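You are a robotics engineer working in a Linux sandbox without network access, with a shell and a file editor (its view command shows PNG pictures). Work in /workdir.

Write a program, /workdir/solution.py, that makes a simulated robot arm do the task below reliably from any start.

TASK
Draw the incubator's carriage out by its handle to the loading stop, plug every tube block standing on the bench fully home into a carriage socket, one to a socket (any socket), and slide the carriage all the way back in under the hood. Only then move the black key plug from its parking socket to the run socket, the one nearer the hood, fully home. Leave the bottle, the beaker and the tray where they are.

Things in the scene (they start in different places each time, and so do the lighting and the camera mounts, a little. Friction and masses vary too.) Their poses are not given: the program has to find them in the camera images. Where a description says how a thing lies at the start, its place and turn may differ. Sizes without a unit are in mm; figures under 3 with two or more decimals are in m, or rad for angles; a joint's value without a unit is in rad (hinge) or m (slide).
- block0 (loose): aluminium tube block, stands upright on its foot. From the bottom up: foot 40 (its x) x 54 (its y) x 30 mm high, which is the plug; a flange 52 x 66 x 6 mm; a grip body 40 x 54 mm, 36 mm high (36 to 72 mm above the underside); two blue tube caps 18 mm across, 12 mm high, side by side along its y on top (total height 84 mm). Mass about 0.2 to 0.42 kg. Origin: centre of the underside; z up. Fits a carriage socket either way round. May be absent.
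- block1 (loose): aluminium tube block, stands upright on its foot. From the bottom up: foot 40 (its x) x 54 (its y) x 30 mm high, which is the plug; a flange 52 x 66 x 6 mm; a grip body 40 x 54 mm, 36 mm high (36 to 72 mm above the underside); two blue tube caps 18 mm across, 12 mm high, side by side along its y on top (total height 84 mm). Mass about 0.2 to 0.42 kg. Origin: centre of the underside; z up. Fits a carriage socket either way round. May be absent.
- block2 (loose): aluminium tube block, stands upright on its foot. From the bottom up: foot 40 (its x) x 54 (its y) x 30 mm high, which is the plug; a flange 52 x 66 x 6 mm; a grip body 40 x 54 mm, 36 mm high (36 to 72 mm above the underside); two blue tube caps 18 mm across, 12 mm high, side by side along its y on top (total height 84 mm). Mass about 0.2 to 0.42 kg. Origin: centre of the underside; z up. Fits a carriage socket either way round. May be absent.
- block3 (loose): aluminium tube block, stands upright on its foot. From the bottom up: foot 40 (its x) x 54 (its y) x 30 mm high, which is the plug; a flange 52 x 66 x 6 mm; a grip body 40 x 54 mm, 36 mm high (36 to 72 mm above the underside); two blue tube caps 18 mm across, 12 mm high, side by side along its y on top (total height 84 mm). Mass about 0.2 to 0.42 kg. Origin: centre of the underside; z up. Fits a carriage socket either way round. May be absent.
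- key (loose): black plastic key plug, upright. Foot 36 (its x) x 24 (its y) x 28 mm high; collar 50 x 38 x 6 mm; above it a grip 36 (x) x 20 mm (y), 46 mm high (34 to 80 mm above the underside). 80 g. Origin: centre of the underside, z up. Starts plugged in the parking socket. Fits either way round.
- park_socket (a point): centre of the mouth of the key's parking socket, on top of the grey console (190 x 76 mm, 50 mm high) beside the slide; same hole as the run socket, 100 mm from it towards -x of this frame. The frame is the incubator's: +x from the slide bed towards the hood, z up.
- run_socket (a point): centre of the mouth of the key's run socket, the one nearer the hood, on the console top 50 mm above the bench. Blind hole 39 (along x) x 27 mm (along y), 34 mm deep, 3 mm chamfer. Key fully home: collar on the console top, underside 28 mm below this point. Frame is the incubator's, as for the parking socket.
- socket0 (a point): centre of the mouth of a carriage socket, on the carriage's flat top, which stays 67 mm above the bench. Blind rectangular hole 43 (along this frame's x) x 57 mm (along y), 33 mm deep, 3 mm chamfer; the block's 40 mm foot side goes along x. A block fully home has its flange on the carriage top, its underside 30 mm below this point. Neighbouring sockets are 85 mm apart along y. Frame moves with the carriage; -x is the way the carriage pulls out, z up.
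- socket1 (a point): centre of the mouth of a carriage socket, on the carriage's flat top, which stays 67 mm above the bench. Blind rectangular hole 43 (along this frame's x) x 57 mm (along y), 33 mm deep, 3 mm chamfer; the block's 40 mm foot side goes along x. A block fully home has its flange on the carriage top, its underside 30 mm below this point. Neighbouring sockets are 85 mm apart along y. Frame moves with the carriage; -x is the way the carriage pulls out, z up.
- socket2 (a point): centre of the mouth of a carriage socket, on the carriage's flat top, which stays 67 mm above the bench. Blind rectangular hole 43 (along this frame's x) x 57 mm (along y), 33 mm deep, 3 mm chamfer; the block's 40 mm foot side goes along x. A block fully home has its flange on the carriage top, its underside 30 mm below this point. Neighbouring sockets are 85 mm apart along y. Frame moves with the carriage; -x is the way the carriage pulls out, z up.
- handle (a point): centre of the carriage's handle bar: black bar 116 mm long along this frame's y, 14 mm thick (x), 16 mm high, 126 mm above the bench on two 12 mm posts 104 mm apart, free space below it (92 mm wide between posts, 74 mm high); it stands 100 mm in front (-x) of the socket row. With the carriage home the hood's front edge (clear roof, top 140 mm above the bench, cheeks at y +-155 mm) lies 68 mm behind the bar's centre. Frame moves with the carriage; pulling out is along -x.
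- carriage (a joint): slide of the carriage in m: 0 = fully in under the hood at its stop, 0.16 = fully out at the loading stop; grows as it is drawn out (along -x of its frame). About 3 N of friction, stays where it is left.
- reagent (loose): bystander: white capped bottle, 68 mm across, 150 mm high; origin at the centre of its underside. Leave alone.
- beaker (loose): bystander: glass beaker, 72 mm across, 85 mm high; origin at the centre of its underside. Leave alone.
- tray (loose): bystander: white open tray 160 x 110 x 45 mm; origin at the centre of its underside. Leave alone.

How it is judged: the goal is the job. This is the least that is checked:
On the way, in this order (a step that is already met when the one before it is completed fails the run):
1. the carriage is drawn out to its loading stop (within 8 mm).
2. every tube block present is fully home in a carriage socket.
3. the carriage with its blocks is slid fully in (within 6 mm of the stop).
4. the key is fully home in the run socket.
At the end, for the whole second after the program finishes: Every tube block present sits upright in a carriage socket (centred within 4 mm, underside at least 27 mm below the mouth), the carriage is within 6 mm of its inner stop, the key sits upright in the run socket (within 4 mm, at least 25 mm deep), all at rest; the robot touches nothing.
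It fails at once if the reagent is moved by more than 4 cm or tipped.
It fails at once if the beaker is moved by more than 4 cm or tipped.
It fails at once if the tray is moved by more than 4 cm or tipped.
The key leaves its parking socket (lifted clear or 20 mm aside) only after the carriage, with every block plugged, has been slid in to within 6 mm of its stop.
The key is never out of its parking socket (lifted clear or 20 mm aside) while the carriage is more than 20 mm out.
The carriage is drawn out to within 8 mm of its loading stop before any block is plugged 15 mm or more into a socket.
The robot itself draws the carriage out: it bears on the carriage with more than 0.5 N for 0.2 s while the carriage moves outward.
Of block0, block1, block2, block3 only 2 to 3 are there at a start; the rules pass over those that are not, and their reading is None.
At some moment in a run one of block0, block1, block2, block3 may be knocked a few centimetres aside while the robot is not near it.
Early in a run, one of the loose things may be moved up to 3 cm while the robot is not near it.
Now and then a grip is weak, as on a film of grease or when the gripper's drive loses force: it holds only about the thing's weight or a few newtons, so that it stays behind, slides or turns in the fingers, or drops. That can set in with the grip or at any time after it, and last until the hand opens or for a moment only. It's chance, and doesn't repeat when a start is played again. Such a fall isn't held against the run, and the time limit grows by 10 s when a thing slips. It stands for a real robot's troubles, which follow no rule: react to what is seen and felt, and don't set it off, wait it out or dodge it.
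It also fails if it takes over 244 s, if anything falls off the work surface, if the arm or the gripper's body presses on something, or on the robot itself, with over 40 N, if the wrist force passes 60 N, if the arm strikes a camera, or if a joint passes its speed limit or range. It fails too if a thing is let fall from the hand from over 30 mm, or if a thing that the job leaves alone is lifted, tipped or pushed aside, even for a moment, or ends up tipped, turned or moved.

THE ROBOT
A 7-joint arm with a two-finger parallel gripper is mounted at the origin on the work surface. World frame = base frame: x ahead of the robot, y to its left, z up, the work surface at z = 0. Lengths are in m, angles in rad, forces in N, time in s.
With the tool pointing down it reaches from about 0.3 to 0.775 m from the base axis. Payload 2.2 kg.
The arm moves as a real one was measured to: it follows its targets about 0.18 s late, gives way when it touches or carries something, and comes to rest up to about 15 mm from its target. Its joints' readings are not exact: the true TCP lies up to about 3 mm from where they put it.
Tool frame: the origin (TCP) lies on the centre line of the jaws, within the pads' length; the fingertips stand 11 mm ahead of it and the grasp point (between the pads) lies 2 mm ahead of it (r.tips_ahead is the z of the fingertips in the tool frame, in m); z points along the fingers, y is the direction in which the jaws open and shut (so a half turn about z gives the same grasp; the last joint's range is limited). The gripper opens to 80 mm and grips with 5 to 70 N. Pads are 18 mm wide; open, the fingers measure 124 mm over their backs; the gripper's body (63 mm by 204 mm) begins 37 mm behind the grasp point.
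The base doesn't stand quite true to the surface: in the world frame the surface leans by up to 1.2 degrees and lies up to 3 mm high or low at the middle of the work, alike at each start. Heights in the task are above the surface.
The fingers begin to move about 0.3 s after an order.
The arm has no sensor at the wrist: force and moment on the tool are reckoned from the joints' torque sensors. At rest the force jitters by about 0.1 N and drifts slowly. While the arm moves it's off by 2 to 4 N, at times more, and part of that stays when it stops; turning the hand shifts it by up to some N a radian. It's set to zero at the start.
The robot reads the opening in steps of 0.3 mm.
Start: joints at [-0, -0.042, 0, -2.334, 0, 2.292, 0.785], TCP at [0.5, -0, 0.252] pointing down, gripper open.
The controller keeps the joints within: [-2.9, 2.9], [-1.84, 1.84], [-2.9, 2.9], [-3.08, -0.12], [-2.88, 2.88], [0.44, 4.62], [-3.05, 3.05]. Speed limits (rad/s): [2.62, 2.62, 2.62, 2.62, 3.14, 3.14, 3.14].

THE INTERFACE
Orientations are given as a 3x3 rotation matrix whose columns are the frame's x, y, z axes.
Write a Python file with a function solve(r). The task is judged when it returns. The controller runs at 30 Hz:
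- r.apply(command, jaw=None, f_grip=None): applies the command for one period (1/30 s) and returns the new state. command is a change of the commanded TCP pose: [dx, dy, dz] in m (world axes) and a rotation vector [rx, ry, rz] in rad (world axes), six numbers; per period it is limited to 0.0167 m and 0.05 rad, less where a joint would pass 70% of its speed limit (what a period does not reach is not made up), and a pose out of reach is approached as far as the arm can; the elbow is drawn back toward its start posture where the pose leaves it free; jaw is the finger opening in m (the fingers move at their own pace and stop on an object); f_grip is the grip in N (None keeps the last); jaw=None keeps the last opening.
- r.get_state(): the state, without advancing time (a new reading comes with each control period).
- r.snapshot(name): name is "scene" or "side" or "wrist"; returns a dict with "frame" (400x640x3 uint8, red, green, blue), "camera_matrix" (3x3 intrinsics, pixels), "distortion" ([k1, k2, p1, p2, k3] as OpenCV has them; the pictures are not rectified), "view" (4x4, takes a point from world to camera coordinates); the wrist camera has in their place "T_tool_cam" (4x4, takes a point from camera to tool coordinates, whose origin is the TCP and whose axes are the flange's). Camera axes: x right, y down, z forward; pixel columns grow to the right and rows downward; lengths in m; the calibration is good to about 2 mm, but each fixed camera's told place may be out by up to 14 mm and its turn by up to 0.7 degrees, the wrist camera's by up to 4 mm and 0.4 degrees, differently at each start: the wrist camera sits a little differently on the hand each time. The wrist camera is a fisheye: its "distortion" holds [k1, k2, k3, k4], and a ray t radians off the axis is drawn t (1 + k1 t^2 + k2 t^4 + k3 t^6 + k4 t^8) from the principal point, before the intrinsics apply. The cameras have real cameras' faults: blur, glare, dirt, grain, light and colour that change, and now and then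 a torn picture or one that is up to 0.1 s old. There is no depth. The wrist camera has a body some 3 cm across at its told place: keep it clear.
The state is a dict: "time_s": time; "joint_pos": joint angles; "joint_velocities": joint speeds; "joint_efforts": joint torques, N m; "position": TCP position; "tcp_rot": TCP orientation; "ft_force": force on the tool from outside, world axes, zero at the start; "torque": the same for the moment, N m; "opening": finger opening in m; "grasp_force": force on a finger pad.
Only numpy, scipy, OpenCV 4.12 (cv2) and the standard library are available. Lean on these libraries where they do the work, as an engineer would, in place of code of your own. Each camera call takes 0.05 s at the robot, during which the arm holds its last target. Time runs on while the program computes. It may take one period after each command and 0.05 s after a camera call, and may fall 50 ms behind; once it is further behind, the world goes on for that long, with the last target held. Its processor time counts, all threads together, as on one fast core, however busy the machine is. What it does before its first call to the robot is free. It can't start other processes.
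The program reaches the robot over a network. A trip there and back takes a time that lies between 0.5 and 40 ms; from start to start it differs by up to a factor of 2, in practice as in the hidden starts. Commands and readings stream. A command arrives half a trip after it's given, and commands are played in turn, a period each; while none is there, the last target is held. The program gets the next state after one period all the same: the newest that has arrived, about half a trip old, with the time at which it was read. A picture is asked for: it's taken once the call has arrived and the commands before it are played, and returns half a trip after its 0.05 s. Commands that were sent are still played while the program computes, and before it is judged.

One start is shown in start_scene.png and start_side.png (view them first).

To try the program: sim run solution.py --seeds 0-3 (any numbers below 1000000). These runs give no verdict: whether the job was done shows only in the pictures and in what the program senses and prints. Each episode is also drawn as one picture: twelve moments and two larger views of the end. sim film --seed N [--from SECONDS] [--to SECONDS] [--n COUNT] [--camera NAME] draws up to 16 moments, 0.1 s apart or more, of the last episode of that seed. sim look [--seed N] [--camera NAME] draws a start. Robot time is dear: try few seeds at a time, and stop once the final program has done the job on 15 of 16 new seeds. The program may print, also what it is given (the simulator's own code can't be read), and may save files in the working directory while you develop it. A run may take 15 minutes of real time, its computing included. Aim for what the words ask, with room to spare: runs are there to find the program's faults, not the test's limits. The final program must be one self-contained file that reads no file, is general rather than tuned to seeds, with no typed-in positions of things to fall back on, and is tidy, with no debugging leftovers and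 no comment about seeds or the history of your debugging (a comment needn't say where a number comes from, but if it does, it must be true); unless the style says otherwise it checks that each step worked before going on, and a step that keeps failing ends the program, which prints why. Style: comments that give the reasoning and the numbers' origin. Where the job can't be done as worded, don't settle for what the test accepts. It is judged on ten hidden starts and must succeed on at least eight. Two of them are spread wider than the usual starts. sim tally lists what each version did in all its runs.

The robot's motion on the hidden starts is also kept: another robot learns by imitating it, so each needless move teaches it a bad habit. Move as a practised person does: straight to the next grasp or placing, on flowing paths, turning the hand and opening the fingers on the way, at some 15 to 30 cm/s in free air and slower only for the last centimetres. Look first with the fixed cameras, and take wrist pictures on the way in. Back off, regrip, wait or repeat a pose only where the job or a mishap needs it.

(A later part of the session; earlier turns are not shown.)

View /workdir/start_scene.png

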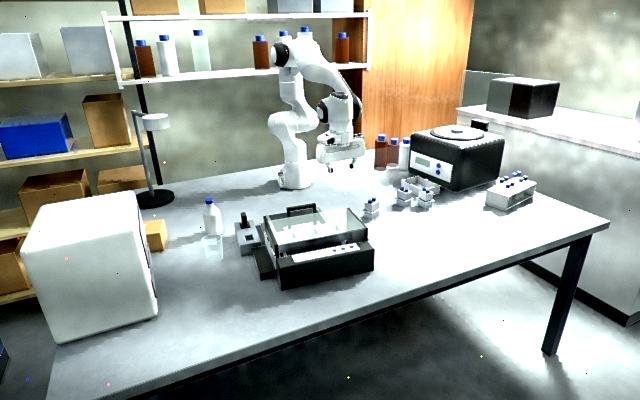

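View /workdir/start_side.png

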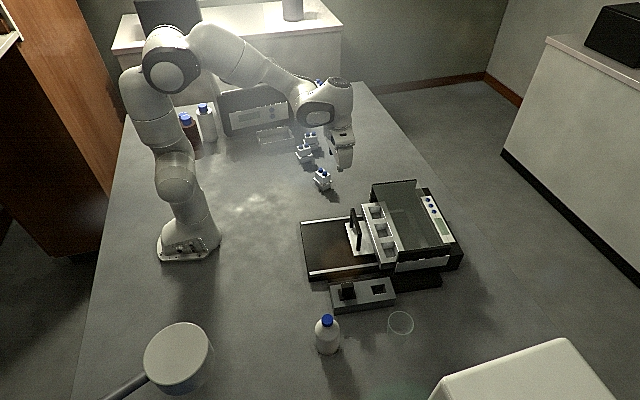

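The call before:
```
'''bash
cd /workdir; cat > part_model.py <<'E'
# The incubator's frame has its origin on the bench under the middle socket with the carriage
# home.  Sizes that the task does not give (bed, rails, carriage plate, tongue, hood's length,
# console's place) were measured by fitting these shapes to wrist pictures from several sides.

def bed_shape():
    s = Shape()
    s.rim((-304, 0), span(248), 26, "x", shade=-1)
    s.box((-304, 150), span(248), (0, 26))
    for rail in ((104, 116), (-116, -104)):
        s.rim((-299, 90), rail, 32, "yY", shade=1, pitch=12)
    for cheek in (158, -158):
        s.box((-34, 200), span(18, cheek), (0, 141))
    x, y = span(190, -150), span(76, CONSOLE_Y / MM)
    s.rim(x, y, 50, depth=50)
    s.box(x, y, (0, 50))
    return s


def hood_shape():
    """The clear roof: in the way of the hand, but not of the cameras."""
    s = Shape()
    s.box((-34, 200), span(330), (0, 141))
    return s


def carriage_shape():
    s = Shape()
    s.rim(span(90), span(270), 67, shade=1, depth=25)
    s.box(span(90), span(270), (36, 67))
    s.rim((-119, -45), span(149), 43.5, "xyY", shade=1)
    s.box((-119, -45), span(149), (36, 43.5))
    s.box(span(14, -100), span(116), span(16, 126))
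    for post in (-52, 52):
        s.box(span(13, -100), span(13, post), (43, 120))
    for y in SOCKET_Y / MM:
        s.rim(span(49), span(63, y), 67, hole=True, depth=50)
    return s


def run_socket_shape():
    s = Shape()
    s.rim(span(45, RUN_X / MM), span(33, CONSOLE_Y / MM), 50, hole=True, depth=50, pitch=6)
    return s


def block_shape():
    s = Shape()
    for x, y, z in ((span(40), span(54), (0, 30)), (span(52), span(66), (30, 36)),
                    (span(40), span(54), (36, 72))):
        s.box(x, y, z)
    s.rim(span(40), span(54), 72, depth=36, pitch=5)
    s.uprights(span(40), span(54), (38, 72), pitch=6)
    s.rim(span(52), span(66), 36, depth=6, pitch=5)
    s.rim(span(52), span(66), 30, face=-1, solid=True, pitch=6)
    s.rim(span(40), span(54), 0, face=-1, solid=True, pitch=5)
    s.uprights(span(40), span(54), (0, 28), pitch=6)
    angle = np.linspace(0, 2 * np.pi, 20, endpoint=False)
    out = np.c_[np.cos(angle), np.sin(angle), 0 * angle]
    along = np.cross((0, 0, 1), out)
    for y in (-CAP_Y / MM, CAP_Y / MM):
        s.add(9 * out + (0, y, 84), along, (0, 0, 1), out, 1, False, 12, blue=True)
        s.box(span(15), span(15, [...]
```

View /workdir/m1.png

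```text
0 [ 703.8 -211.9    5.2  -19.6   -5.9 -140.4] q 33.1 [115 106 120 112] [92.5 93.3 95.  47.1 43. ] guess [ 0.   2.5 -9.6] 2.03
    blk [ 624.8 -100.3    2.6] [-4.4 -4.8 -0.5  1.8 -2.  28.9] [128  36] 0.28
    blk [574.7 183.8  -3.3] [  3.9  -1.2  -1.2  -2.8  -3.9 -34.3] [138 105] 0.76
    blk [559.  280.7  -5.3] [ -0.9  -4.2   0.7   2.8   0.1 -73.5] [137  98] 0.72
    blk [ 467.7 -434.6    8.6] [ -1.9   3.4  -0.8  -0.3  -0.2 -12.2] [127  63] 0.5
    blk [374.  603.6 -12.6] [ 2.1  2.1 -1.4 -1.3  0.3 23.9] [109  58] 0.53
    blk [ 290.5 -177.8    2.7] [0. 0. 0. 0. 0. 0.] [0 0] 0.0
     [([624, -100], 3.2, 13.5), ([682, -341], 1.3, 7.1), ([575, -151], 13.7, 30.1), ([634, -341], 5.0, 7.0), ([594, -248], 2.3, 9.9), ([574, 183], 5.5, 13.9), ([608, -293], 0.8, 9.7), ([581, -201], 0.6, 16.2), ([558, 280], 4.8, 13.0), ([487, -245], 12.3, 27.6), ([560, -312], 1.5, 4.0), ([532, -56], 0.4, 2.2), ([490, -50], 0.5, 21.7), ([500, -379], 1.7, 3.8), ([467, -434], 3.1, 10.9), ([343, 529], 4.0, 70.1), ([373, 603], 5.5, 14.1), ([394, 297], 11.0, 14.9), ([158, -839], 11.6, 65.3), ([230, -636], 11.6, 24.0), ([290, -177], 5.6, 13.2), ([136, 635], 1.0, 72.8), ([267, 132], 1.6, 8.0), ([-385, 1461], 31.5, 58.4)]
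1 [713.2  -7.5   0.6 -16.5  -7.  142.2] q 13.9 [117  80  69  69] [100.  100.   37.5  27.6  21.2] guess [-3.9  2.2 11.4] 0.76
    blk [377.6 597.2 -11.8] [ 3.6  1.7 -1.1 -1.3  0.3  4. ] [125  60] 0.48
     [([669, -167], 5.3, 29.1), ([660, -88], 0.5, 4.3), ([638, 62], 0.4, 4.8), ([549, -113], 0.4, 42.6), ([628, 258], 11.9, 15.7), ([615, -176], 0.4, 8.7), ([564, -274], 1.0, 10.4), ([495, 354], 8.6, 14.2), ([368, 528], 3.6, 62.1), ([415, 209], 8.0, 19.9), ([377, 597], 6.3, 16.0), ([267, -666], 10.5, 23.7), ([143, -868], 10.7, 64.2)]
2 [ 704.4  -87.9    2.2  -28.6   -9.8 -121. ] q 16.5 [116  97  90  90] [97.8 97.8 46.4 45.5 29.3] guess [-3.6  2.1  9.9] 0.57
    blk [ 618.2 -148.     3.2] [-2.5 -8.1 -0.2  1.6 -0.8 24.3] [139  47] 0.34
    blk [616.5 143.4  -5.3] [  0.5  -2.7  -1.5  -1.7   1.9 -20.2] [137 121] 0.88
    blk [435.2 385.7 -13.8] [ -1.4   0.6   0.1   1.2  -0.2 -27.7] [125  95] 0.76
    blk [374.2 606.3 -20.7] [ 0.5  2.1 -1.3 -1.6 -0.1 11.7] [122  42] 0.34
     [([648, 3], 0.4, 3.3), ([618, -147], 3.5, 13.7), ([645, -230], 0.6, 10.7), ([616, 143], 4.7, 14.4), ([625, -184], 0.5, 9.3), ([506, -138], 0.7, 41.7), ([469, -306], 1.1, 10.1), ([435, 385], 7.1, 14.3), ([443, 352], 1.2, 4.1), ([310, 527], 3.1, 51.7), ([374, 606], 5.2, 13.0), ([277, -692], 9.3, 22.9), ([153, -841], 10.6, 60.1), ([277, -164], 1.1, 6.8), ([268, 133], 1.2, 7.3), ([-391, 1491], 27.5, 53.7)]
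3 [724.1 -52.1   1.9 -24.3  -5.5  30. ] q 43.7 [111 101  91  90] [97.8 97.8 68.1 37.8 37.2] guess [ -0.2  -3.9 -13.6] 0.53
    blk [ 621.1 -127.5    3.1] [  6.5  -2.2   0.8   1.4   2.8 -27.3] [139  44] 0.32
    blk [623.3 218.1  -5.2] [ 3.9 -3.4  0.6  1.3  1.8 32. ] [128  30] 0.23
    blk [446.2 170.   -5.1] [-2.9 -2.3 -0.8 -2.2  3.1 48.5] [135 114] 0.84
    blk [375.  610.9 -16.2] [  4.8  -1.6   0.8   0.6   0.8 -27.5] [104  54] 0.52
     [([688, -208], 2.2, 12.1), ([628, 27], 0.5, 5.3), ([630, -183], 11.5, 16.8), ([621, -127], 3.3, 15.4), ([623, 218], 4.6, 14.1), ([623, -233], 0.8, 8.5), ([597, 247], 11.4, 13.9), ([578, -33], 10.4, 16.2), ([579, -126], 0.4, 3.6), ([575, 214], 0.6, 8.7), ([518, -134], 0.6, 33.1), ([538, -188], 0.5, 18.2), ([526, -302], 1.4, 10.6), ([337, 533], 3.6, 67.8), ([446, 170], 6.0, 14.5), ([374, 610], 5.5, 15.8), ([160, -834], 11.3, 64.0), ([284, -167], 1.4, 7.7), ([273, 137], 1.5, 8.2), ([-402, 1529], 21.1, 42.2)]
4 [ 731.  -140.7   -0.4  -19.3   -5.  -119.1] q 52.7 [110  91 102  96] [59.5 87.5 88.5 37.7 32.9] guess [-2.   5.  11.8] 0.48
    blk [376.6 599.2 -16.2] [ 1.5  3.4 -1.9 -2.1 -0.5 47.3] [122  62] 0.51
     [([749, -384], 1.3, 23.6), ([717, -258], 0.5, 11.5), ([711, -310], 0.5, 7.7), ([640, -34], 0.7, 5.9), ([669, -276], 1.5, 10.1), ([611, -189], 2.3, 13.5), ([618, -249], 10.4, 19.0), ([582, -40], 0.4, 5.9), ([576, -105], 13.2, 33.4), ([593, 275], 1.2, 10.7), ([601, -296], 1.2, 8.0), ([598, 324], 9.4, 9.9), ([566, 187], 10.3, 13.6), ([609, 362], 3.4, 4.9), ([508, -179], 0.9, 34.2), ([532, -235], 0.7, 22.6), ([500, -364], 1.9, 10.0), ([346, 525], 7.1, 73.8), ([376, 599], 5.6, 14.5), ([283, -667], 10.9, 23.2), ([158, -845], 11.3, 63.4), ([299, -159], 1.3, 7.2), ([289, 130], 1.4, 7.2), ([-335, 1426], 23.7, 43.4)]
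5 [722.9  31.1  -4.3 -30.1  -7.9 -63.3] q 12.5 [117 105  42  34] [81.  39.6 36.  31.6 32.9] guess [ -0.9  -5.2 -19.6] 0.84
    blk [614.2 -16.9  -3.6] [ -2.8  11.4   0.5  -5.3  -1.9 -13.9] [119  42] 0.35
    blk [378.7 612.6 -24.4] [ 2.2  2.7 -1.5 -1.4 -0.2 52.4] [116  64] 0.55
     [([660, 113], 16.1, 18.8), ([661, -38], 1.4, 11.9), ([649, 33], 10.9, 24.8), ([614, -16], 3.2, 18.6), ([585, 119], 0.6, 24.1), ([601, 80], 0.4, 8.4), ([598, 24], 0.3, 13.8), ([606, 292], 5.3, 20.7), ([527, 122], 0.0, 4.5), ([466, 396], 9.9, 21.0), ([474, 314], 0.7, 6.4), ([353, 538], 4.3, 75.8), ([378, 612], 6.0, 15.0), ([389, 429], 1.6, 7.2), ([306, -596], 10.6, 22.0), ([331, -176], 1.1, 17.9), ([158, -834], 11.8, 66.8), ([226, 476], 1.5, 15.3), ([283, 216], 1.4, 5.8), ([289, 129], 1.1, 7.1), ([237, 211], 1.1, 14.0)]
6 [634.  -62.4   2.2 -24.9  -4.  -31.8] q 41.3 [102  95 141 123] [87.9 88.7 87.9 36.9 40.8] guess [-1.2  5.5 11.8] 0.52
    blk [464.9 377.8  -9.4] [  1.6  -0.6   0.2   0.4   0.7 -70.6] [132  91] 0.69
    blk [373.2 610.7 -15.6] [-1.9  2.6 -1.6 -1.9  0.2  2.2] [98 54] 0.55
     [([673, -288], 1.2, 40.0), ([551, 26], 0.0, 3.4), ([514, -134], 0.7, 18.2), ([521, -246], 1.1, 2.1), ([464, 377], 7.4, 14.0), ([469, 293], 0.7, 6.0), ([353, 534], 3.5, 67.2), ([451, 344], 0.9, 10.0), ([420, -130], 0.8, 23.4), ([417, -289], 8.8, 11.0), ([373, 610], 5.1, 14.9), ([390, 243], 11.6, 12.4), ([261, -613], 11.4, 23.8), ([160, -832], 10.0, 57.6), ([307, -183], 4.1, 21.0), ([-348, 1427], 29.1, 57.4)]
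7 [709.8 -42.9   0.7 -24.3  -5.1 -74.8] q 48.0 [111  98  85  83] [69.5 95.6 59.4 31.2 31.2] guess [-0.8  5.6 12.4] 0.68
    blk [373.5 604.3 -16.5] [ 1.6  2.5 -1.5 -1.3 -1.1 25. ] [118  67] 0.57
     [([693, -172], 0.4, 6.7), ([659, -193], 0.9, 12.1), ([619, 44], 0.3, 5.2), ([597, -109], 2.5, 12.4), ([589, 170], 11.8, 14.0), ([605, -152], 0.5, 3.2), ([588, 345], 11.6, 16.8), ([504, -107], 0.5, 37.8), ([546, 60], 0.0, 4.1), ([505, 63], 0.1, 17.9), ([491, -259], 8.7, 10.9), ([334, 532], 16.6, 78.7), ([373, 604], 5.5, 14.8), ([360, -616], 6.1, 19.1), ([346, -173], 1.3, 4.6), ([158, -839], 9.5, 53.8), ([288, -165], 3.1, 8.4), ([274, 140], 1.4, 8.3), ([-374, 1490], 22.6, 47.6)]
8 [665.5 -18.6   0.7 -30.6  -7.2  88.1] q 6.6 [117 102  69  66] [92.6 43.2 44.2 43.5 19.4] guess [-2.5 -3.2  0.9] 0.55
    blk [ 483.4 -267.     6.6] [ 3.4 -3.8 -1.2  1.5  1.  15.2] [120  42] 0.35
    blk [451.1 145.8  -6.1] [-3.3 -0.4 -0.8 -0.7  1.2 -0.2] [141 124] 0.88
    blk [375.8 609.6 -20.8] [ 0.6  2.7 -1.5 -1.6  0.  11.9] [117  48] 0.41
    blk [ 197.2 -797.3   20.2] [0. 0. 0. 0. 0. 0.] [0 0] 0.0
     [([675, 182], 0.5, 15.6), ([642, -175], 0.7, 11.2), ([618, -95], 0.4, 3.7), ([530, -112], 0.5, 53.8), ([622, -141], 0.5, 3.0), ([604, 53], 0.4, 3.9), ([560, -165], 0.4, 34.5), ([520, 58], 0.4, 48.6), ([589, -209], 1.6, 9.2), ([528, 229], 11.0, 13.9), ([483, -266], 7.2, 12.2), ([341, 533], 3.2, 74.7), ([452, 365], 10.2, 17.3), ([451, 145], 6.3, 14.1), ([445, 321], 0.8, 6.0), ([375, 609], 5.2, 13.5), ([294, -664], 10.6, 22.3), ([197, -797], 6.5, 15.4), ([287, -167], 4.8, 8.9), ([272, 142], 1.4, 8.0), ([-391, 1520], 23.8, 56.5)]
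9 [ 732.  -114.4    5.   -19.8   -4.8   86.8] q 1.0 [117 100  19  19] [ 66.7 100.   28.6  24.7  24.7] guess [ 2.8  4.1 -0.4] 0.51
    blk [ 699.2 -217.7    6.9] [ 4.6 -1.   1.  -0.4  2.  26.7] [84 35] 0.42
    blk [ 671.5 -181.3    6. ] [ -6.4   2.2  -1.1   0.3  -2.  -40.9] [111  51] 0.46
    blk [614.5 -48.5   3.1] [-4.5  5.8 -0.1 -2.5 -0.9 93.4] [123  34] 0.28
    blk [555.5 249.4  -3.1] [ -0.3  -1.1  -0.8   1.5   1.  -48.7] [118  90] 0.76
    blk [574.9 416.6  -6.3] [ 0.5 -0.9 -0.2  1.5 -0.3 -0.5] [138 104] 0.75
    blk [485.5 151.6  -1.6] [  1.1  -2.3  -1.    1.5  -1.4 -29.4] [115  97] 0.84
    blk [381.9 587.8 -10.7] [ 0.2  2.7 -1.6 -1.5 -0.4 43.1] [116  62] 0.53
     [([699, -217], 6.8, 11.6), ([762, -357], 1.7, 5.2), ([665, -49], 0.0, 5.2), ([671, -181], 3.3, 14.1), ([614, -48], 8.1, 17.1), ([645, -121], 0.6, 24.7), ([553, -194], 0.7, 47.1), ([608, -131], 0.4, 15.1), ([555, 249], 4.7, 13.3), ([574, 416], 5.4, 15.9), ([574, -326], 1.6, 2.1), ([548, -381], 2.0, 10.3), ([536, -247], 0.5, 6.5), ([485, 151], 5.0, 14.2), ([355, 515], 3.6, 69.6), ([381, 587], 5.8, 13.9), ([286, -674], 10.7, 23.5), ([337, -178], 4.0, 19.8), ([157, -840], 10.8, 60.7), ([285, -168], 1.1, 6.9), ([278, 129], 1.3, 7.4), ([-330, 1432], 15.6, 23.8)]
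10 [ 752.5 -132.3    2.1  -15.5   -8.  -100.7] q 25.7 [130 108  34  33] [94.1 38.6 38.6 34.  33.3] guess [ -3.3  -3.5 -13.4] 0.56
    blk [ 688.7 -272.7    3.8] [ -4.7  -1.6  -0.1   2.   -0.1 -33. ] [137  58] 0.42
    blk [596.4  86.5  -2.5] [-0.3 -1.4 -1.2  0.2  3.5 -7.9] [126 109] 0.87
    blk [618.5 274.5  -5.3] [ 2.1 -1.1 -0.1  1.4 -0.2  4.7] [137 100] 0.73
    blk [ 545.  -324.3    3.6] [  -1.3   -2.1   -0.2    0.6   -1.5 -106.4] [137  37] 0.27
    blk [377.6 597.1 -12.2] [  4.3   1.9  -1.2  -0.6  -0.1 -44.1] [127  55] 0.43
     [([760, -372], 1.7, 11.2), ([647, -116], 0.6, 25.5), ([660, -186], 2.8, 8.6), ([688, -272], 6.9, 10.8), ([664, -227], 0.9, 9.6), ([583, -234], 0.6, 41.0), ([604, -91], 0.6, 35.0), ([596, 86], 4.7, 13.8), ([618, 274], 5.6, 13.9), ([541, -176], 0.8, 42.7), ([602, 246], 0.9, 10.7), ([545, -324], 2.5, 17.8), ([528, -360], 2.1, 10.8), ([484, 263], 4.9, 19.8), ([336, 529], 21.8, 82.8), ([377, 597], 5.7, 14.8), ([314, -616], 10.8, 21.4), ([151, -855], 12.4, 69.1), ([285, -154], 1.7, 7.7), ([277, 141], 1.6, 7.3), ([-340, 1424], 26.7, 41.4)]
11 [ 672.4 -208.3    4.9  -30.7   -7.  -137.5] q 57.3 [113  98 120 113] [59.2 94.2 94.2 92.6 37.7] guess [ 0.4  2.  -6.6] 0.92
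    blk [ 625.6 -147.8    2.8] [-0.2  7.5  1.1 -3.9 -0.3 18.6] [124  24] 0.19
    blk [ 575.9 -305.     7.4] [ 1.1  2.1  0.4 -1.4 -0.1 85.1] [119  45] 0.38
    blk [373.8 600.8 -21.7] [ 0.6  2.5 -1.3 -2.1  0.5  7.4] [137  63] 0.46
    blk [387.1 314.9 -12.7] [  0.8  -2.8   0.2   1.1  -1.1 -37.8] [130 110] 0.85
     [([669, -144], 0.5, 14.6), ([625, -147], 6.8, 15.9), ([655, -244], 1.5, 13.0), ([643, -333], 0.9, 40.8), ([562, -79], 16.0, 19.9), ([591, -212], 0.8, 3.4), ([605, -339], 5.0, 7.5), ([575, -305], 8.1, 15.0), ([541, -242], 2.2, 15.0), ([537, -282], 12.5, 15.5), ([506, 325], 12.0, 16.4), ([510, -158], 0.7, 3.8), ([489, -302], 1.2, 3.3), ([445, -230], 1.3, 27.1), ([348, 527], 5.0, 72.8), ([473, -374], 2.5, 2.9), ([432, -430], 2.9, 10.2), ([420, 250], 0.7, 4.2), ([373, 600], 6.2, 15.4), ([387, 314], 5.5, 16.0), ([251, -625], 11.2, 25.5), ([159, -833], 10.1, 56.6), ([325, -176], 1.3, 10.0), ([124, 650], 0.9, 63.7), ([280, -165], 1.5, 7.2), ([269, 132], 1.7, 7.7), ([-382, 1471], 31.9, 56.9)]
12 [ 655.2 -119.3    4.   -22.2   -8.4  -93. ] q 44.5 [123  96 141 126] [83.7 89.4 87.9 28.7 29.3] guess [-0.9  0.8 -5.8] 0.79
    blk [608.5 195.2  -3.5] [-1.7 -2.8 -0.9 -1.   1.  35. ] [134 106] 0.79
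    blk [525.   76.   -1.4] [ -1.1  -0.8  -1.    0.8   2.2 -17.1] [116 104] 0.9
    blk [379.  604.8 -14.4] [ 2.   1.8 -1.2 -1.2 -0.1 -1.3] [102  58] 0.57
    blk [355.3 374.6  -9.4] [  1.2  -2.    0.3   0.8  -0.7 -80.3] [139 109] 0.78
     [([685, -188], 0.1, 11.1), ([702, -363], 1.8, 41.6), ([630, -26], 0.3, 13.9), ([624, -87], 0.4, 3.2), ([608, 195], 5.5, 14.6), ([525, 75], 5.4, 14.8), ([555, -217], 0.5, 6.0), ([525, -174], 0.6, 8.9), ([514, 391], 1.3, 14.3), ([459, 393], 1.2, 13.4), ([350, 533], 4.0, 67.6), ([433, -348], 1.7, 10.6), ([379, 604], 6.1, 15.2), ([410, -163], 0.6, 8.4), ([355, 374], 6.5, 15.7), ([323, -178], 3.0, 22.8), ([153, -844], 11.9, 67.2), ([195, 485], 2.7, 34.7), ([262, 231], 1.9, 6.9), ([275, 135], 0.9, 4.1), ([204, 235], 1.7, 13.6)]
13 [695.3 -82.6   3.9 -28.4  -9.8 -68.9] q 55.2 [109 105  97  93] [32.6 95.9 94.8 30.6 30.6] guess [ 0.2  4.8 18.4] 0.49
    blk [ 598.2 -192.7    6.2] [  0.3   4.9   0.9  -1.8   1.5 -75.2] [135  43] 0.32
    blk [ 570.3 -144.9    4.6] [   7.4   -2.3    1.1    1.9    3.4 -134.7] [139  52] 0.37
    blk [436.4 193.2  -6.3] [-2.5 -1.2 -0.5 -0.1  0.4 81.1] [125 111] 0.89
    blk [377.6 603.4 -18.6] [ 1.4  2.6 -1.7 -1.9  0.4 14.3] [126  65] 0.52
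    blk [363.7 285.7  -9.6] [-1.9 -1.2  0.4 -0.9 -0.8 65.9] [134 120] 0.9
     [([712, -311], 1.7, 22.7), ([679, -154], 0.8, 1.9), ([653, 5], 0.4, 14.5), ([648, -68], 0.4, 13.3), ([636, -101], 0.4, 15.1), ([675, -209], 0.6, 9.1), ([631, -180], 0.6, 13.7), ([641, -241], 1.0, 5.2), ([599, 9], 0.6, 5.6), ([598, -192], 5.1, 17.4), ([570, -144], 3.9, 17.3), ([592, 293], 10.6, 17.5), ([595, 245], 0.9, 3.8), ([471, -140], 0.7, 26.3), ([495, -196], 0.4, 12.5), ([509, -273], 1.2, 2.4), ([471, 390], 1.3, 22.9), ([474, -313], 1.8, 10.9), ([332, 536], 29.6, 93.0), ([457, 147], 0.4, 5.8), ([436, 193], 7.6, 14.3), ([377, 603], 6.1, 16.8), ([399, 230], 0.9, 9.4), ([363, 285], 8.3, 14.2), ([159, -834], 10.0, 56.4), ([305, -180], 5.8, 23.2), ([237, -560], 9.8, 23.7), ([179, 526], 1.9, 14.3), ([272, 131], 1.3, 7.5), ([-394, 1523], 22.1, 30.5)]
14 [741.5 -87.8   3.2 -21.1  -6.5 112.7] q 27.3 [132 126  40  39] [87.5 82.9 39.  34.4 19.8] guess [-1.5  5.4 25.4] 0.54
    blk [649.2   8.    0.5] [ 4.8  0.6 -0.1  0.1  2.2 21.9] [122  34] 0.28
    blk [ 655.5 -149.8    3.8] [ 6.1 -0.2 -0.7 -0.1  1.4 24.9] [136  53] 0.39
    blk [621.5 165.9  -3. ] [  0.3 -10.1   1.1   4.1   0.1 -56.1] [133  39] 0.29
    blk [615.9 207.7  -3.9] [-1.9 -0.6 -0.3 -1.4 -0.5 37.9] [137 112] 0.82
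    blk [593.  -33.9   0.9] [ -4.2  -3.6  -0.1   2.   -2.1 136.2] [116  27] 0.23
    blk [510.2 264.6  -5.9] [  0.2  -2.3  -0.    1.5   1.5 -28.5] [139 123] 0.88
    blk [376.6 603.5 -14. ] [-3.   2.3 -1.4 -1.7 -0.3 12.9] [109  54] 0.5
     [([686, -184], 10.3, 21.3), ([649, 7], 3.8, 12.8), ([654, -63], 0.5, 27.0), ([655, -149], 6.0, 18.7), ([611, -109], 15.0, 23.6), ([621, 165], 7.4, 18.7), ([615, 207], 5.9, 14.0), ([592, -33], 3.9, 12.4), ([605, -171], 0.6, 5.6), ([529, -179], 0.7, 29.3), ([582, -320], 0.5, 7.9), ([567, -356], 2.2, 10.7), ([537, -231], 0.7, 3.8), ([510, 264], 4.9, 15.5), ([448, 396], 1.6, 16.9), ([337, 535], 27.7, 88.7), ([376, 603], 5.9, 15.4), ([352, -618], 9.0, 21.1), ([361, 409], 1.3, 8.9), ([155, -841], 12.5, 67.4), ([304, -176], 5.6, 23.4), ([271, 132], 1.6, 7.3)]
15 [ 710.5 -148.1    4.8  -19.2   -1.6 -134.8] q 28.0 [113 108  85  85] [100.  100.   61.9  24.2  42.6] guess [ 2.3  2.3 -3.9] 0.51
    blk [ 685.3 -148.9    4.8] [-5.4  1.6  0.6 -0.9 -2.3 43.8] [65 11] 0.17
    blk [516.9 238.   -2.7] [-1.3 -2.6 -0.1  1.9  1.5  8.4] [137  91] 0.66
    blk [ 501.3 -330.8    8.2] [ -0.2   0.9   0.4  -1.2  -0.8 -73.5] [137  40] 0.29
    blk [416.4 293.8  -3.8] [-1.9 -0.   0.2 -0.  -1.2 36.8] [135 111] 0.82
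    blk [379.4 599.2  -9.7] [  2.9  -0.1  -0.2  -0.3   0.6 -15. ] [96 53] 0.55
     [([685, -148], 2.7, 15.2), ([732, -397], 2.0, 33.3), ([647, -28], 0.7, 15.8), ([673, -200], 0.7, 6.8), ([677, -241], 1.0, 3.9), ([690, -281], 1.3, 6.8), ([632, -98], 0.5, 26.3), ([679, -365], 1.2, 5.2), ([624, -179], 1.1, 16.4), ([571, -97], 6.5, 40.4), ([642, -287], 5.9, 7.4), ([601, -197], 2.0, 11.0), ([567, -240], 7.5, 48.9), ([595, -130], 0.7, 25.6), ([599, -312], 1.1, 6.0), ([501, -183], 1.0, 40.8), ([516, 238], 5.3, 15.0), ([516, 189], 0.4, 6.3), ([501, -330], 3.5, 17.1), ([475, -368], 2.1, 10.4), ([405, 402], 1.6, 34.6), ([348, 528], 5.2, 68.9), ([416, 293], 8.3, 14.1), ([379, 599], 5.7, 14.4), ([294, -637], 10.9, 23.9), ([312, -162], 6.2, 24.0), ([150, -843], 12.0, 66.5), ([199, 506], 2.7, 36.0), ([279, 152], 3.2, 8.6), ([263, 242], 3.1, 7.8), ([207, 251], 1.5, 17.1)]
16 [ 698.1 -147.4    6.   -23.9   -4.1  -44.3] q 3.1 [117 112  70  64] [91.5 53.1 38.7 34.3 25.8] guess [ 2.5  3.2 -0.7] 0.57
    blk [636.9 -55.3   3.5] [ -4.1  -7.6  -0.5   2.8  -1.9 -66.9] [106  27] 0.25
    blk [ 625.3 -250.3    8.2] [ 0.2 -3.2  0.5  1.3  0.1 81.2] [139  59] 0.42
    blk [559.4 407.4  -7.9] [  0.9  -1.6   0.1   0.9  -1.7 -36.2] [127 107] 0.84
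    blk [377.7 596.9 -13. ] [ 0.5  2.4 -1.3 -1.6  0.7 10.2] [116  50] 0.43
     [([651, -83], 11.9, 14.9), ([680, -164], 0.7, 9.0), ([733, -397], 2.0, 31.5), ([677, -255], 10.5, 17.1), ([636, -55], 3.4, 12.2), ([628, -142], 15.2, 18.0), ([631, -194], 9.6, 15.6), ([597, -81], 10.2, 19.7), ([625, -250], 6.3, 17.1), ([642, -294], 1.1, 6.7), ([600, 268], 5.1, 20.2), ([575, -139], 0.5, 21.3), ([512, -200], 0.8, 45.5), ([556, 330], 0.9, 6.3), ([559, 407], 5.6, 16.0), ([524, -252], 0.6, 8.5), ([515, -335], 1.7, 2.4), ([481, -389], 2.4, 10.7), ([336, 532], 29.6, 89.9), ([451, 372], 5.3, 9.2), ([403, 364], 7.7, 31.8), ([377, 596], 6.1, 15.9), ([318, -173], 4.6, 26.7), ([151, -839], 11.2, 65.2), ([207, -650], 11.2, 25.6), ([178, 509], 2.5, 23.7), ([249, 232], 2.5, 7.1), ([267, 140], 1.4, 7.8), ([-234, 1305], 11.7, 20.0), ([206, -342], 1.5, 13.2), ([-380, 1513], 13.9, 22.3), ([187, 256], 1.3, 25.6), ([206, -248], 1.9, 3.6)]
17 [727.4 -97.4   4.9 -27.7  -6.  -39.8] q 44.4 [109 104  90  88] [97.8 96.7 95.6 45.5 42.1] guess [1.5 2.6 3.8] 0.84
    blk [382.4 598.3 -16.3] [ 1.   1.8 -1.1 -1.4 -0.4 29.2] [108  58] 0.54
    blk [407.3 225.2  -5.8] [  1.6  -2.4  -0.2   0.1   0.5 -50.5] [137 103] 0.75
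     [([741, -330], 1.4, 10.7), ([717, -284], 0.5, 16.3), ([636, -4], 0.5, 5.3), ([631, -156], 0.5, 2.9), ([590, -101], 0.2, 6.4), ([561, 346], 12.1, 16.6), ([553, -160], 0.6, 9.0), ([553, 290], 0.9, 14.5), ([493, -158], 0.6, 24.6), ([515, -336], 1.8, 10.7), ([354, 529], 3.6, 68.2), ([443, 208], 10.9, 14.1), ([382, 598], 5.0, 14.0), ([407, 225], 6.1, 14.0), ([398, 195], 0.9, 3.3), ([301, -626], 10.8, 22.2), ([158, -832], 9.8, 58.8), ([300, -176], 1.2, 7.5), ([-351, 1486], 15.3, 56.5)]
18 [ 729.9  -88.1    4.4  -27.    -6.5 -123.6] q 27.9 [113  94  57  57] [100.  100.   28.3  32.   28.3] guess [1.5 0.5 7.3] 0.77
    blk [ 629.3 -145.9    5.5] [ -1.3  -4.6  -0.3   1.8  -0.5 -29.2] [139  47] 0.34
    blk [571.9 343.1  -8.2] [-1.4 -1.4  0.  -1.  -1.  81.7] [134 108] 0.81
    blk [460.9 302.3  -7.6] [  2.6  -0.7  -0.1   0.3   0.4 -66.6] [132 108] 0.82
    blk [376.  607.8 -16.4] [ -4.8   2.3  -1.3  -1.6  -0.8 -61.8] [100  49] 0.49
     [([681, -185], 0.6, 11.2), ([661, 6], 0.6, 5.3), ([629, -145], 2.9, 15.2), ([614, -91], 0.4, 21.7), ([588, -14], 0.3, 9.2), ([582, -144], 0.6, 3.6), ([571, 343], 7.2, 14.5), ([526, -137], 0.4, 16.1), ([503, -307], 0.8, 7.1), ([460, 302], 7.8, 14.3), ([354, 533], 3.3, 70.8), ([376, 607], 5.8, 15.3), ([275, -584], 11.5, 22.9), ([157, -832], 10.8, 62.3), ([306, -182], 1.1, 17.8), ([261, 136], 1.0, 7.4), ([196, 0], 1.5, 9.6)]
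19 [ 717.6 -139.1    4.1  -23.2   -9.8 -134.3] q 19.2 [113 102  69  68] [98.5 98.6 44.4 45.4 33.3] guess [-0.   0.5 -3.4] 0.73
    blk [618.4 132.5  -3.2] [-1.1 -0.3 -0.9  1.8  2.7 -1. ] [133 118] 0.89
    blk [381.  603.8 -16.4] [ -3.7   3.   -1.6  -1.9  -0.4 -67. ] [103  42] 0.41
     [([733, -384], 1.4, 27.8), ([662, -23], 0.5, 14.7), ([618, 132], 5.0, 13.8), ([629, -190], 2.4, 11.5), ([614, -122], 0.5, 25.2), ([655, -272], 0.7, 8.7), ([634, -231], 0.8, 9.5), ([583, -81], 0.3, 25.4), ([579, 300], 2.1, 18.2), ([531, -179], 0.7, 31.5), ([565, 351], 12.7, 15.9), ([357, 530], 4.0, 69.2), ([452, -169], 0.6, 7.5), ([381, 603], 5.9, 15.2), ([331, -579], 10.6, 21.0), ([151, -847], 10.9, 68.0), ([282, -155], 0.8, 6.9), ([273, 141], 0.9, 7.0), ([-367, 1485], 21.0, 37.9)]
20 [695.9 -43.1   1.3 -23.8  -3.7  11.6] q 42.0 [111  99  81  80] [ 98.8 100.   98.8  38.9  42. ] guess [-2.1  2.9 11.6] 0.67
    blk [ 594.  -118.     2.7] [-1.3 -6.3  0.2  1.8 -0.5 73.9] [121  41] 0.34
    blk [444.4 339.6  -8.8] [ -0.7  -2.3   0.7   1.6   1.2 -27.6] [138  68] 0.49
    blk [374.8 608.1 -15.5] [-2.1  3.6 -1.8 -1.9  0.3  9.7] [107  49] 0.46
     [([660, -200], 0.4, 7.6), ([622, -185], 0.0, 4.4), ([593, -118], 3.5, 17.3), ([589, 179], 10.0, 13.2), ([560, 171], 2.9, 10.2), ([548, -127], 0.3, 3.5), ([489, -123], 0.6, 31.6), ([491, -289], 1.3, 10.5), ([349, 533], 4.2, 70.9), ([444, 339], 4.4, 16.7), ([422, 377], 4.5, 7.0), ([374, 608], 6.0, 15.3), ([158, -837], 10.4, 56.6), ([246, -567], 11.5, 23.0), ([285, -165], 1.2, 6.9), ([274, 136], 1.2, 7.6), ([-394, 1516], 21.1, 41.9)]
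21 [ 705.  -194.7    6.4  -28.2   -6.8 -119. ] q 58.1 [112 107 112 106] [43.9 92.3 92.2 55.1 54.4] guess [ 3.2  3.3 11.8] 0.76
    blk [599.3 -85.3   2.7] [  3.9   5.4   0.2  -2.5   0.9 -35.8] [133  37] 0.28
    blk [556.8 182.2  -5.1] [  0.   -3.1  -0.3   1.2   1.5 -98.9] [123  32] 0.26
    blk [ 472.9 -422.1   11.7] [ -2.2   3.9  -1.   -0.7  -0.4 -22.7] [127  64] 0.5
    blk [422.4 137.4  -4.5] [-2.7 -1.2 -1.1 -0.5  1.9 39.1] [129 108] 0.84
    blk [378.7 599.9 -18. ] [ 1.1  2.5 -1.4 -1.7  0.3  8.3] [118  57] 0.48
     [([806, -468], 2.3, 10.0), ([599, -85], 3.5, 13.9), ([636, -331], 1.4, 6.8), ([559, -87], 0.5, 10.1), ([556, 182], 7.4, 17.3), ([538, 221], 12.3, 16.4), ([477, -222], 0.8, 28.0), ([472, -422], 2.7, 10.6), ([354, 528], 3.4, 69.6), ([447, 417], 10.6, 18.1), ([422, 137], 6.2, 14.3), ([378, 599], 5.9, 14.5), ([357, 341], 1.1, 18.3), ([163, -828], 9.1, 51.3), ([-364, 1484], 19.7, 36.6)]
22 [711.  -97.4   2.  -23.3  -9.4  53.4] q 3.3 [117 112  64  61] [87.5 87.5 22.7 19.6 12.7] guess [-3.6  3.3  9.8] 0.77
    blk [579.9 403.6 -10.9] [ -0.4  -1.7   0.1   1.7   2.9 -25.5] [126 103] 0.82
    blk [453.6 275.5  -9.2] [ -0.2  -2.4   0.2   1.9   0.5 -14.5] [137 109] 0.8
    blk [375.8 598.1 -17.4] [ 1.1  1.9 -1.1 -2.  -0.  -5.5] [127  56] 0.44
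     [([739, -331], 1.6, 11.8), ([709, -262], 0.7, 27.5), ([651, 5], 0.4, 16.7), ([633, -171], 1.4, 8.2), ([604, -108], 15.6, 18.1), ([526, -175], 0.8, 46.8), ([586, -72], 0.0, 8.6), ([590, -141], 0.3, 4.4), ([579, 403], 5.0, 15.5), ([519, -356], 1.6, 11.1), ([454, 233], 7.2, 22.8), ([453, 275], 5.2, 14.5), ([358, 527], 3.5, 70.6), ([375, 598], 6.0, 15.6), ([283, -644], 11.3, 22.8), ([154, -847], 11.1, 63.8), ([315, -175], 1.0, 17.5), ([-301, 1345], 31.0, 55.8)]
23 [ 693.9 -197.6    7.9  -27.3   -3.6 -114.8] q 43.6 [115 108 118 116] [96.6 98.3 99.2 46.9 46.1] guess [  0.2  -1.9 -27.6] 0.38
    blk [581.  189.2  -2.9] [  4.6  -2.3  -0.6  -1.1  -2.3 -82.8] [134  94] 0.7
    blk [561.8 361.4  -7.7] [ 2.5 -2.5  1.  -0.3  2.2 12. ] [138 103] 0.75
    blk [ 464.3 -424.    13.7] [ -0.8   0.1  -0.5   0.5  -0.5 -53.7] [133  42] 0.32
    blk [435.1 113.   -1.1] [-3.  -1.  -0.9 -0.9  4.2 32.4] [131 104] 0.79
    blk [377.1 601.8 -14.6] [  2.8   1.4  -0.8  -0.5   0.3 -32.7] [121  53] 0.44
     [([822, -476], 2.2, 4.5), ([665, -83], 0.5, 4.1), ([657, -160], 0.7, 2.8), ([671, -328], 1.2, 7.7), ([606, -89], 3.1, 10.2), ([664, -394], 0.8, 20.9), ([628, -329], 5.0, 7.2), ([550, -126], 11.3, 41.7), ([581, 189], 4.5, 15.0), ([566, -54], 0.4, 2.8), ([573, -237], 2.4, 14.3), ([588, 283], 1.2, 3.5), ([590, -281], 1.0, 10.3), ([589, -320], 0.7, 5.2), ([525, -49], 0.4, 20.5), ([556, -170], 0.6, 26.2), ([570, -366], 1.6, 10.4), ([561, 361], 4.8, 15.6), ([536, -297], 1.3, 3.9), ([482, -239], 12.0, 27.1), ([495, -279], 0.9, 19.2), ([497, -366], 2.5, 9.6), ([475, -43], 0.4, 3.9), ([328, 537], 31.0, 95.3), ([464, -424], 5.6, 11.7), ([435, 113], 6.2, 14.3), ([377, 601], 6.0, 16.0), ([264, -645], 10.7, 24.8), ([158, -828], 10.1, 60.6), ([298, -177], 6.0, 21.8), ([282, 144], 7.3, 19.7), ([-377, 1490], 22.6, 48.4)]
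```

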